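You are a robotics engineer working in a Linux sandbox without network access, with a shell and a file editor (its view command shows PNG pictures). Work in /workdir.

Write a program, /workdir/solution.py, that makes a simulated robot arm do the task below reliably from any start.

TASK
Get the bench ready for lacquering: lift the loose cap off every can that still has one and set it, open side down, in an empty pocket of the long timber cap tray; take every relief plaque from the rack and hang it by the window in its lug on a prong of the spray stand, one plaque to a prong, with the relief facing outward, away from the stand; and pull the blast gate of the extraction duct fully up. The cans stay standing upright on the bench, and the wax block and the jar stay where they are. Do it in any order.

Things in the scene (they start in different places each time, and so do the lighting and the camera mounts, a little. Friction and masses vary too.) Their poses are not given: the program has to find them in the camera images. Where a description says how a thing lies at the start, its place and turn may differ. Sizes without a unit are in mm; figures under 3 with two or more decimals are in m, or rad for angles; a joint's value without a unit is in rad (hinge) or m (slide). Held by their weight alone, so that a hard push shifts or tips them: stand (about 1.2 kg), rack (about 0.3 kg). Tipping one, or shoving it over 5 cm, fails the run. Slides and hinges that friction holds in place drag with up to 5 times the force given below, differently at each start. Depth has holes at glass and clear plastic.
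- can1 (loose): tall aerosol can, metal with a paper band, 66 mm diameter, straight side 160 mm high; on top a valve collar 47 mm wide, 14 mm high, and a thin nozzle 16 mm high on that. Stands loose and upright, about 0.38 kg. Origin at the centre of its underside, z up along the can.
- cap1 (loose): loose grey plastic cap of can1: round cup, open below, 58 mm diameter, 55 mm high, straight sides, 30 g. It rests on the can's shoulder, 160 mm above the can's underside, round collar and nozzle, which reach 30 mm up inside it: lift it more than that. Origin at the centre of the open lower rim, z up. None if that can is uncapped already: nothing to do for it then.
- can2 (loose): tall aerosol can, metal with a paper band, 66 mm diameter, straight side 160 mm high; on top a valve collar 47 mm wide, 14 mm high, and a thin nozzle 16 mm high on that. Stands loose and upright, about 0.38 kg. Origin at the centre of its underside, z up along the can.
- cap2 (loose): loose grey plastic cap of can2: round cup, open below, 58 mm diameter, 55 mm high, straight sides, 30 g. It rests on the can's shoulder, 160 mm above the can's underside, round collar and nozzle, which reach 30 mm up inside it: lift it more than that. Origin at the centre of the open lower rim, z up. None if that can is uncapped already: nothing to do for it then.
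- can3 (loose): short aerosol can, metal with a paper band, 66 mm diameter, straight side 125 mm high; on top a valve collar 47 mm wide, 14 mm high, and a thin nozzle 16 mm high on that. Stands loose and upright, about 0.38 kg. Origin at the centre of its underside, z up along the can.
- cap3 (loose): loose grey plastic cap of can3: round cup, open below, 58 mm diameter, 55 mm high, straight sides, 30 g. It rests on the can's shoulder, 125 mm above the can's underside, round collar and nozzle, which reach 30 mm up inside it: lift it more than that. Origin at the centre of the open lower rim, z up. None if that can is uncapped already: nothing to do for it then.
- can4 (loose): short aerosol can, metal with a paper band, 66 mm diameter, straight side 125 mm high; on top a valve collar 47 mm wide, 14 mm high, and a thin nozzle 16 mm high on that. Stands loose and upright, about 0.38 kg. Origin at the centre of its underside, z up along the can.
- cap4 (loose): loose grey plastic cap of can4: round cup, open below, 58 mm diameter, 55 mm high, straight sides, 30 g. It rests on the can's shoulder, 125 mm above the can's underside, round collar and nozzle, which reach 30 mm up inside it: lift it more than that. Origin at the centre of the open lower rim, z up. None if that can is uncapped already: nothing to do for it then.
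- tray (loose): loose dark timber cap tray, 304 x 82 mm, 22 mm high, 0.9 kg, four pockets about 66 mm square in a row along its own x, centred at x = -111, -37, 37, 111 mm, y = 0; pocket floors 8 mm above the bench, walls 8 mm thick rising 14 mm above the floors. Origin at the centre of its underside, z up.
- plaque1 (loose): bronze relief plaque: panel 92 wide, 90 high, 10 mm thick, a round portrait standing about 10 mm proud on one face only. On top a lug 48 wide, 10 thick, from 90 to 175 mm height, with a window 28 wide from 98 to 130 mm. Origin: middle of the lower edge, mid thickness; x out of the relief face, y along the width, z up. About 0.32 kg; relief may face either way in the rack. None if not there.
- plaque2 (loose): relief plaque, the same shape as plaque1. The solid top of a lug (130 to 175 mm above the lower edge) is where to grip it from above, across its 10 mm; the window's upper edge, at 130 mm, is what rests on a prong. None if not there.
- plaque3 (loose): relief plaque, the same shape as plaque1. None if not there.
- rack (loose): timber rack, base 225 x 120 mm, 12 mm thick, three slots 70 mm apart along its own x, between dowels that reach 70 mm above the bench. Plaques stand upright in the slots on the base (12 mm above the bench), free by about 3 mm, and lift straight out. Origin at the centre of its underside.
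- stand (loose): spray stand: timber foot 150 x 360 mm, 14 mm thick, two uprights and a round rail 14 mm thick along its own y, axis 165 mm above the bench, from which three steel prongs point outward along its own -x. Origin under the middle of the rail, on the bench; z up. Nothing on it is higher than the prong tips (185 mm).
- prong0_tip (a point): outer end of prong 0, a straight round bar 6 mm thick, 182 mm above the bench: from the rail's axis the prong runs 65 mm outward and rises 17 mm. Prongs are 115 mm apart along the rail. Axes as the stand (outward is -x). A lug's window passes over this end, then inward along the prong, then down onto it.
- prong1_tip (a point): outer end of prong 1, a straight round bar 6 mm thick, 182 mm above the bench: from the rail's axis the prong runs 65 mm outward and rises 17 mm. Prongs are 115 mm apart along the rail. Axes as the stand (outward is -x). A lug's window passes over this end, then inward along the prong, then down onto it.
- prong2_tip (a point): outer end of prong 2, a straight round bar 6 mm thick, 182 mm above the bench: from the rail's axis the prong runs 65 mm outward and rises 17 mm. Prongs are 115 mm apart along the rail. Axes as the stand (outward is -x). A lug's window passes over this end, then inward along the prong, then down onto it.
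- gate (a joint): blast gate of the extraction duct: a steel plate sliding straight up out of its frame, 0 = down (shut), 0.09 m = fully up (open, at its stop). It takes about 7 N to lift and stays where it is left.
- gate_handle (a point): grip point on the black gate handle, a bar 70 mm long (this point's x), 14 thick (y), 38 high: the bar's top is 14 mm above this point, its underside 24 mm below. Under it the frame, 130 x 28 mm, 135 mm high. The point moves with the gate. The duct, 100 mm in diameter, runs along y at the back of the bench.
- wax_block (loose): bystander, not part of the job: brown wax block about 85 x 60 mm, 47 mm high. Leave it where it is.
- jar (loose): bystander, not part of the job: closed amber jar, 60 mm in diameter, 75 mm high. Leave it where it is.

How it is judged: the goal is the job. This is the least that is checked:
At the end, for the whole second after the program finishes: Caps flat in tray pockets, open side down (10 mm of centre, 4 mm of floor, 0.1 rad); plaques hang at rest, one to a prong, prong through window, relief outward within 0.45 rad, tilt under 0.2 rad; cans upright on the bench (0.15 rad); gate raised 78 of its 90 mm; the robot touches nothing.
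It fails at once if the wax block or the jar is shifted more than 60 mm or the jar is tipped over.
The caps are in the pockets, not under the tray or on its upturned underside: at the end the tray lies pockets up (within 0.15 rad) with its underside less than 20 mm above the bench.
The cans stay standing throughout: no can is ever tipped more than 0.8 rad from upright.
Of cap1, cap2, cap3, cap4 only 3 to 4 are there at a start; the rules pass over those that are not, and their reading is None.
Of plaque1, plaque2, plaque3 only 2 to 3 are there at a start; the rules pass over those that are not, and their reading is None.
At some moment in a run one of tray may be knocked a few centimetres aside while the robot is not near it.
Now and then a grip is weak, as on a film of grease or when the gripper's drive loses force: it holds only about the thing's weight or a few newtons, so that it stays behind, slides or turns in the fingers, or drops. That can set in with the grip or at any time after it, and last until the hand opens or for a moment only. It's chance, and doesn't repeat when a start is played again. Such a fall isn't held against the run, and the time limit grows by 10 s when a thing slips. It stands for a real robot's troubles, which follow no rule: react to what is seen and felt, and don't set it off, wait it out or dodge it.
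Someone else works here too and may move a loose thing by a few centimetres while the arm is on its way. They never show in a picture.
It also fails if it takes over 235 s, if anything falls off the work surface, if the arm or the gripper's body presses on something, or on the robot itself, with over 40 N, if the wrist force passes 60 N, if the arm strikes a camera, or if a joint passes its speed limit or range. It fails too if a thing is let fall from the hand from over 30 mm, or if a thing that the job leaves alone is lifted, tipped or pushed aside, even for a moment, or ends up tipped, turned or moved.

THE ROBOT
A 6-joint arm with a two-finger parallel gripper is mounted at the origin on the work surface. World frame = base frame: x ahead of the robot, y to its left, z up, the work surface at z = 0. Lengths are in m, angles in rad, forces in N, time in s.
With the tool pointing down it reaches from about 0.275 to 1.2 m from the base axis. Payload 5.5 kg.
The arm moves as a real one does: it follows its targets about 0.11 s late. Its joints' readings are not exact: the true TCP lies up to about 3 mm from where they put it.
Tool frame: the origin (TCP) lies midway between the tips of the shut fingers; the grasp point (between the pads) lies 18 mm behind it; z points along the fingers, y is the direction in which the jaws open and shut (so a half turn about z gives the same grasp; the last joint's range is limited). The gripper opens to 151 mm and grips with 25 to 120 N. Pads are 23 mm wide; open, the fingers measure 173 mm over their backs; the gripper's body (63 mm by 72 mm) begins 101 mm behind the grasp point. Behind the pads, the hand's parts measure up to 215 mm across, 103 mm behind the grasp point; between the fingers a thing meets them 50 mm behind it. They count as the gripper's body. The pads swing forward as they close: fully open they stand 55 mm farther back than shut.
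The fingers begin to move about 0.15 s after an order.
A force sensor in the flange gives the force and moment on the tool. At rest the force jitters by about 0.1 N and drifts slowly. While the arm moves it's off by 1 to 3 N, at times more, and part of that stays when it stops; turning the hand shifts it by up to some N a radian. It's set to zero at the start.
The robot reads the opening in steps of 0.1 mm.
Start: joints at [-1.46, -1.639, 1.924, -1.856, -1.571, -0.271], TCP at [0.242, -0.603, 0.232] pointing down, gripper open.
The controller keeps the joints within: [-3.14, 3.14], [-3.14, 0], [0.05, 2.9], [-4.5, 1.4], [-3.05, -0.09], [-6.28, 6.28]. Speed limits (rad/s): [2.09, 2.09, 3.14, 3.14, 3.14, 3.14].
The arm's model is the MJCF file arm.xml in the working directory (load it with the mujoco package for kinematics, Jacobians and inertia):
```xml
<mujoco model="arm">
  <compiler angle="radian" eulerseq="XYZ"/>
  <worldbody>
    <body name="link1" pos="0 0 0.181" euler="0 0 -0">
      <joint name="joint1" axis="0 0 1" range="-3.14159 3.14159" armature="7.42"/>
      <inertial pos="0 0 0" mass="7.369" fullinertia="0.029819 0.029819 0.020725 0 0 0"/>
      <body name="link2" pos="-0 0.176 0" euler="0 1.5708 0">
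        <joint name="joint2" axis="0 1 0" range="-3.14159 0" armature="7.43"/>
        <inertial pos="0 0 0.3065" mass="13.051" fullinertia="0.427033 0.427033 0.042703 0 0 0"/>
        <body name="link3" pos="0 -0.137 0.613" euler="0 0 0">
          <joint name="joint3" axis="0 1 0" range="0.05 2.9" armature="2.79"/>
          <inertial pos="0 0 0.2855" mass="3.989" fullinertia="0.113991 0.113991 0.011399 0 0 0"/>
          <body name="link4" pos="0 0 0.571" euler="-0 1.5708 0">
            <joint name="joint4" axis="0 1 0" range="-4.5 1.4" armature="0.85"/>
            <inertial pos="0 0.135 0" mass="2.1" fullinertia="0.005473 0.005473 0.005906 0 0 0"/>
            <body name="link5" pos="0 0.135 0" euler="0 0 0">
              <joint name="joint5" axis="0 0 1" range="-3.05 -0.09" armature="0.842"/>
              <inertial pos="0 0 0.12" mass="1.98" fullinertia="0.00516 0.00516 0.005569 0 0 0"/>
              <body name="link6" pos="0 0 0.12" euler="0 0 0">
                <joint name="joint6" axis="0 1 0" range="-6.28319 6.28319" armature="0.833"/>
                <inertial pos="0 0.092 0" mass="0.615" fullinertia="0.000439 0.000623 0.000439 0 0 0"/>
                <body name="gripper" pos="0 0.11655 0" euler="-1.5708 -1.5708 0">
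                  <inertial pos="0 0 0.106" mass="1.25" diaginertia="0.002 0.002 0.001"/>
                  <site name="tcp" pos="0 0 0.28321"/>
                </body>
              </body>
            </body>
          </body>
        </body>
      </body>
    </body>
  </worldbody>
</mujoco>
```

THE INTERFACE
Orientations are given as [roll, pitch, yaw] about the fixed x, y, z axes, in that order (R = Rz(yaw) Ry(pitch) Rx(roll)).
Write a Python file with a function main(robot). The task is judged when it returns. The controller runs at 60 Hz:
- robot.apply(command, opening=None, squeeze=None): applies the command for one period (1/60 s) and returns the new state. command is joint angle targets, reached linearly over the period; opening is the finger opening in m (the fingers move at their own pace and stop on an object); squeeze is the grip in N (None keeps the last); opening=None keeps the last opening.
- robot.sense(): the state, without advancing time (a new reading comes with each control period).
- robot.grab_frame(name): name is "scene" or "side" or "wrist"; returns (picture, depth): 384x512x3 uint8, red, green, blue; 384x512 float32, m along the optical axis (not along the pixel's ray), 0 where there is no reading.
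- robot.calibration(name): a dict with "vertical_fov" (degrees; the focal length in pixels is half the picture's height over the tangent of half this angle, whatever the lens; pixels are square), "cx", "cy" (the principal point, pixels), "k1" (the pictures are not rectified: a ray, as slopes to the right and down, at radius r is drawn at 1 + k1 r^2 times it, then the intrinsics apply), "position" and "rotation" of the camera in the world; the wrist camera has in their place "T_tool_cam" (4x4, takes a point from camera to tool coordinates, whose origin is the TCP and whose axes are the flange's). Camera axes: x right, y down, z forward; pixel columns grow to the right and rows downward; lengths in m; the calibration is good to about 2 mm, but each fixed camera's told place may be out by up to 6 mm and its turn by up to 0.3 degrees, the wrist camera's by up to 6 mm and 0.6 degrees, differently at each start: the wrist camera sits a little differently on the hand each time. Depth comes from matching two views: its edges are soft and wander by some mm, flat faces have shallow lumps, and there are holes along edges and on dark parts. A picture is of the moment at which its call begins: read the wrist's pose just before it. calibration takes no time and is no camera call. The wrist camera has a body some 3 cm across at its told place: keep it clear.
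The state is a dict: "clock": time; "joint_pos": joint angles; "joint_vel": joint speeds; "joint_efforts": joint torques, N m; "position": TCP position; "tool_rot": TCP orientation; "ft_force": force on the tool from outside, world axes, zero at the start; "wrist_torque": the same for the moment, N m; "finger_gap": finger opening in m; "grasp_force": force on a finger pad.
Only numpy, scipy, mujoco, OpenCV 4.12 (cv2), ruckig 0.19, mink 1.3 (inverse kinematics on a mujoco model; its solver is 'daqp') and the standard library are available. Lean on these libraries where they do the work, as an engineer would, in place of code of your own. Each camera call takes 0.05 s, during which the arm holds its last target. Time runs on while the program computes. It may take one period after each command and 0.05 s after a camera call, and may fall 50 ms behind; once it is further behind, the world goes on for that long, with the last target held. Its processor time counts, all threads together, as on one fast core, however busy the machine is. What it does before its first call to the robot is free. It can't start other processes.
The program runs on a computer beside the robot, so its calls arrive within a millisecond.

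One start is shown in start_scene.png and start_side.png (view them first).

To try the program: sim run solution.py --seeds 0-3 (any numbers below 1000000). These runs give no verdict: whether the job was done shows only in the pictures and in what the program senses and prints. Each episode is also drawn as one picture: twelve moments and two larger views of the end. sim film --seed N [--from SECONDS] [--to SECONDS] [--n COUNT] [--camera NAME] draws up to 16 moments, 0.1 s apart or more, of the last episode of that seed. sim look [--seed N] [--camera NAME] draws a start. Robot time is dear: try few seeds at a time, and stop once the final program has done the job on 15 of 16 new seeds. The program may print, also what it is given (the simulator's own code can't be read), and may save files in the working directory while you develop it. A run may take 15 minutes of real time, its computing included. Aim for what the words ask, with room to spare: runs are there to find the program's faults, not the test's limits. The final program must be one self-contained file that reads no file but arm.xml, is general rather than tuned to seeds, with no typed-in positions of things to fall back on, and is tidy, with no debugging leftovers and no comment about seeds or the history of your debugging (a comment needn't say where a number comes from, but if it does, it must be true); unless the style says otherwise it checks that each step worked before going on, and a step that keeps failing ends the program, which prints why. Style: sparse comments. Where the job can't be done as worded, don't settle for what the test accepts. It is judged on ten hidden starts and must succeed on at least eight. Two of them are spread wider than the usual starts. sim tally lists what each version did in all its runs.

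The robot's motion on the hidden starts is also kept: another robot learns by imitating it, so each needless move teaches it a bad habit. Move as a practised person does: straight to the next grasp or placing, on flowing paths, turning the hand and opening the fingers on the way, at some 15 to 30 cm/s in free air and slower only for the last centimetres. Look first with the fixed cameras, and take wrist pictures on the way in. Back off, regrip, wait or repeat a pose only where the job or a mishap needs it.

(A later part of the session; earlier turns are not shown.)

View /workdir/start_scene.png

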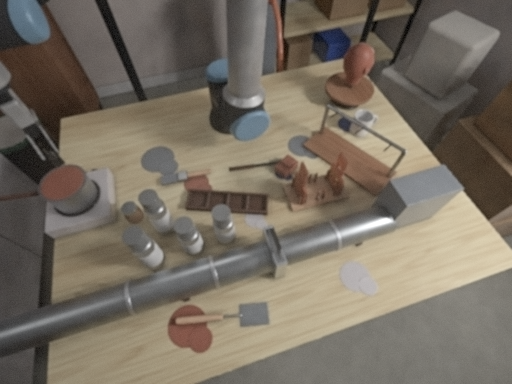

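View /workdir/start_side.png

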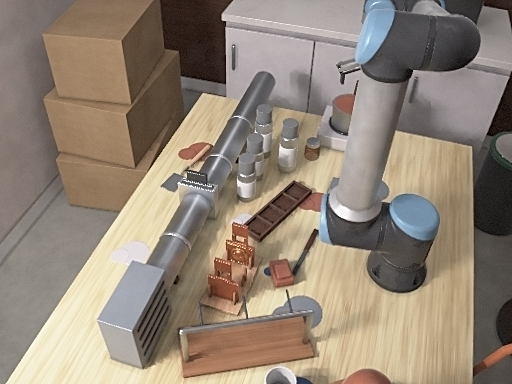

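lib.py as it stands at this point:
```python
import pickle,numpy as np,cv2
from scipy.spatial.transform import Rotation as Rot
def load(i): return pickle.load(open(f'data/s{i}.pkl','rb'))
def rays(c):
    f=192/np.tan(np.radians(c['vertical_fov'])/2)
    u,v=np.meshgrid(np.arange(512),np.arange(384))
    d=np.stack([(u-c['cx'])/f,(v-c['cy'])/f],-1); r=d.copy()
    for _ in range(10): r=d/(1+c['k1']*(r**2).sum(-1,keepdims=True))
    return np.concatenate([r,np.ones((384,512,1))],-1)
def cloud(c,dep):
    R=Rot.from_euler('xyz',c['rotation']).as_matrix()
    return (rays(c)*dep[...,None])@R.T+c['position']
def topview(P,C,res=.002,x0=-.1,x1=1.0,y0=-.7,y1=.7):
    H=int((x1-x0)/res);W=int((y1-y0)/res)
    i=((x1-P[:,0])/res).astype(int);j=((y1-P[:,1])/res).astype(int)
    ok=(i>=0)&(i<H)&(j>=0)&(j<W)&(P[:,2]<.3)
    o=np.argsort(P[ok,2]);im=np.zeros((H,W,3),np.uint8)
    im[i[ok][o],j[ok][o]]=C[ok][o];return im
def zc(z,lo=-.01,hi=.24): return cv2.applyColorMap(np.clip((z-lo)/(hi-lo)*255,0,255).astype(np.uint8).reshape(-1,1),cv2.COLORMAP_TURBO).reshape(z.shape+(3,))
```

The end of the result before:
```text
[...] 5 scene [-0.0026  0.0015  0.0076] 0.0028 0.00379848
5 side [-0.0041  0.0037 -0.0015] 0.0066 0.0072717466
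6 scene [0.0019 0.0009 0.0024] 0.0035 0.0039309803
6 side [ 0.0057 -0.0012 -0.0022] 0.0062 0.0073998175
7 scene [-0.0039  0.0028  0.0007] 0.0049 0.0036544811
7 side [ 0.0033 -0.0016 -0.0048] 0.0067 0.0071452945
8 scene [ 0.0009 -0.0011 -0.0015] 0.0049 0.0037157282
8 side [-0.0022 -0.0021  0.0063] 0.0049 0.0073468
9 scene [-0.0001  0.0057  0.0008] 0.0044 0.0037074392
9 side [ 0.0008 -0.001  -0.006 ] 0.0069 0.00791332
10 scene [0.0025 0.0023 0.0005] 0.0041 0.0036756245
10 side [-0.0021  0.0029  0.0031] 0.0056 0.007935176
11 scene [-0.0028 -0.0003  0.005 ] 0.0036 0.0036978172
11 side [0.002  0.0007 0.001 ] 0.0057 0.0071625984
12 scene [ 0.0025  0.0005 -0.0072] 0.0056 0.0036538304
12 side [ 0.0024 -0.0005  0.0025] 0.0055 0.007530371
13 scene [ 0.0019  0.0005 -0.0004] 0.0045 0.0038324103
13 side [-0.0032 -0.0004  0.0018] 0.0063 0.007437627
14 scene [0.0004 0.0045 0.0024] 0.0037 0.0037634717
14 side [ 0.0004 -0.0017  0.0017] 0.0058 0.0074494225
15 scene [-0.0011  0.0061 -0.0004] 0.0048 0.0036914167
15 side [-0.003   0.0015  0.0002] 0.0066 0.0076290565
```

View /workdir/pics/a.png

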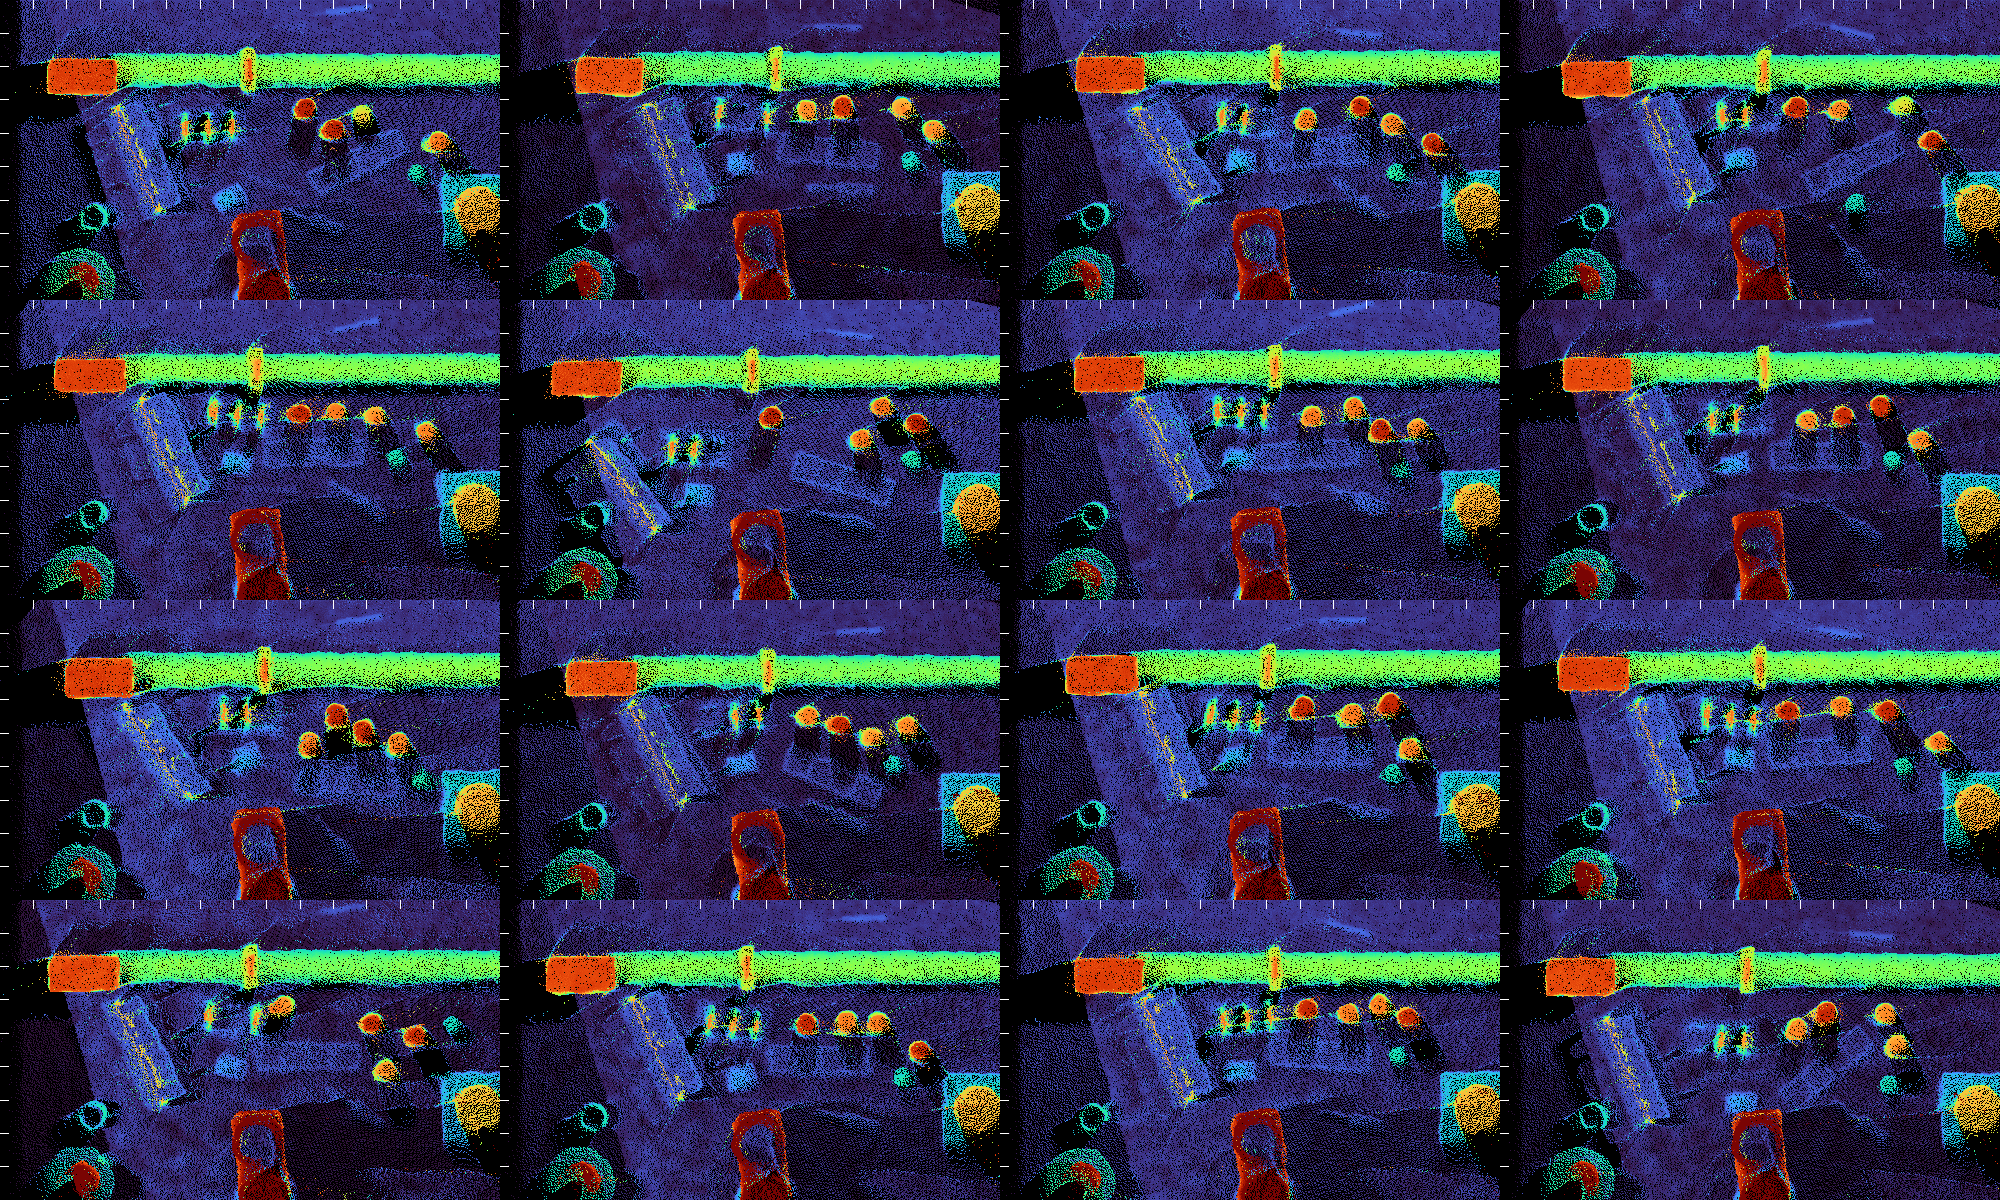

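```bash
cd /workdir; cat > arm_part.py <<'E'
DT = 1 / 60
YAW_ARM = 0.16          # metres of path that one radian of hand turn counts as


def wrap(a, period=2 * np.pi):
    return (a + period / 2) % period - period / 2


def rot(rpy):
    return Rotation.from_euler("xyz", rpy).as_matrix()


class Arm:
    """Cartesian motion as a sum of overlapping jerk-limited legs. A pose is x, y, z, yaw, pitch."""

    def __init__(self, robot):
        self.robot = robot
        self.model = mujoco.MjModel.from_xml_path("arm.xml")
        self.data = mujoco.MjData(self.model)
        self.state = robot.sense()
        self.q = np.array(self.state["joint_pos"])
        self.pose = np.r_[self.state["position"], self.state["tool_rot"][2], 0.0]
        self.goal = self.pose.copy()
        self.legs = []
        self.opening, self.squeeze = None, None

    def solve(self, pose, q):
        m, d = self.model, self.data
        want = rot([np.pi, pose[4], pose[3]])
        jac = np.zeros((6, 6))
        for _ in range(10):
            d.qpos[:] = q
            mujoco.mj_kinematics(m, d)
            mujoco.mj_comPos(m, d)
            turn = cv2.Rodrigues(want @ d.site_xmat[0].reshape(3, 3).T)[0].ravel()
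            err = np.r_[pose[:3] - d.site_xpos[0], turn]
            if np.abs(err).max() < 2e-5:
                break
            mujoco.mj_jacSite(m, d, jac[:3], jac[3:], 0)
            q = q + np.linalg.solve(jac.T @ jac + 1e-6 * np.eye(6), jac.T @ err)
        return q

    def tick(self):
        self.pose = self.goal.copy()
        for leg in self.legs:
            leg[0] += DT
            t, profile, step, length = leg
            self.pose -= step * (1 - profile.at_time(min(t, profile.duration))[0][0] / length)
        self.legs = [leg for leg in self.legs if leg[0] < leg[1].duration]
        self.q = self.solve(self.pose, self.q)
        self.state = self.robot.apply(self.q, self.opening, self.squeeze)

    def push(self, target, speed=0.25, accel=0.8):
        step = np.r_[target, self.goal[len(target):]] - self.goal
        length = max(np.linalg.norm(step[:3]), YAW_ARM * np.abs(step[3:]).max())
        if length < 1e-5: return
        inp = ruckig.InputParameter(1)
        inp.target_position = [length]
        inp.max_velocity, inp.max_acceleration, inp.max_jerk = [speed], [accel], [6 * accel]
        profile = ruckig.Trajectory(1)
        ruckig.Ruckig(1).calculate(inp, profile)
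        self.legs.append([0.0, profile, step, length])
        self.goal = self.goal + step
    def move(self,t,speed=.25):
        self.push(t,speed)
        while self.legs: self.tick()
    def wait(self,s):
        for _ in range(int(s*60)): self.tick()
E
(echo "import numpy as np,cv2,mujoco,ruckig,pickle,time
from scipy.spatial.transform import Rotation"; cat arm_part.py; cat <<'E'
def main(robot):
    a=Arm(robot);fr=[];log=[]
    t0=a.tick
    def tk():
        t0();s=a.state;log.append(np.r_[s['clock'],a.pose[:4],s['position'],s['ft_force'],s['finger_gap'],s['grasp_force'],s['wrist_torque']])
    a.tick=tk
    def shot():
        s=robot.sense();fr.append((s,robot.grab_frame('wrist'),robot.calibration('wrist')))
    shot()
    a.move([.3,-.58,.30]);a.opening=.085
    a.move([.47,-.5,.30,0]);a.wait(.3);shot()
    a.move([.51,-.2,.28,0]);a.wait(.3);shot()
    a.move([.42,-.27,.25,0]);a.wait(.3);shot()
    a.opening=.04
    a.move([.69,.05,.26,0]);a.wait(.3);shot()
    a.push([.52,.175,.26,0])
    a.wait(.5);shot()
    a.move([.52,.175,.26,0]);a.wait(.3);shot()
    a.move([.52,.245,.23,0]);a.wait(.3);shot()
    a.opening=0.01
    a.move([.45,.28,.26,.35]);a.wait(.3);shot()
    a.opening=0.
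    a.move([.45,.28,.26,.35-np.pi]);a.wait(.3);shot()
    a.opening=.058;a.wait(1);shot()
    a.opening=.085;a.wait(1);fr2=[robot.grab_frame(n) for n in ('scene','side')]
    pickle.dump((fr,np.array(log),fr2),open('data/w.pkl','wb'))
E
) > t1.py; sim run t1.py --seeds 0; python - <<'E'
from lib import *
fr,log,_=pickle.load(open('data/w.pkl','rb'))
ims=[]
for s,(im,dep),c in fr:
    R=Rot.from_euler('xyz',s['tool_rot']).as_matrix();T=c['T_tool_cam']
    P=((rays(c)*dep[...,None])@T[:3,:3].T+T[:3,3])@R.T+s['position']
    z=zc(P[...,2],hi=.3);z[dep==0]=0;ims.append(np.hstack([im[...,::-1],z]))
ims.append(ims[0]*0)
cv2.imwrite('pics/a.png',np.vstack([np.hstack(ims[k*2:k*2+2]) for k in range(3)]))
cv2.imwrite('pics/b.png',np.vstack([np.hstack(ims[k*2:k*2+2]) for k in range(3,6)]))
E
```

View /workdir/pics/a.png

View /workdir/pics/b.png

```text
seed 0: ran (18.8 s)
  peaks (forces smoothed over 0.04 s; joint_speed as a share of its limit): {'wrist_N': 3.11, 'joint_speed': 0.5}
seed 0 drawn, picture: /workdir/pics/film_17_0.png
1 run
```

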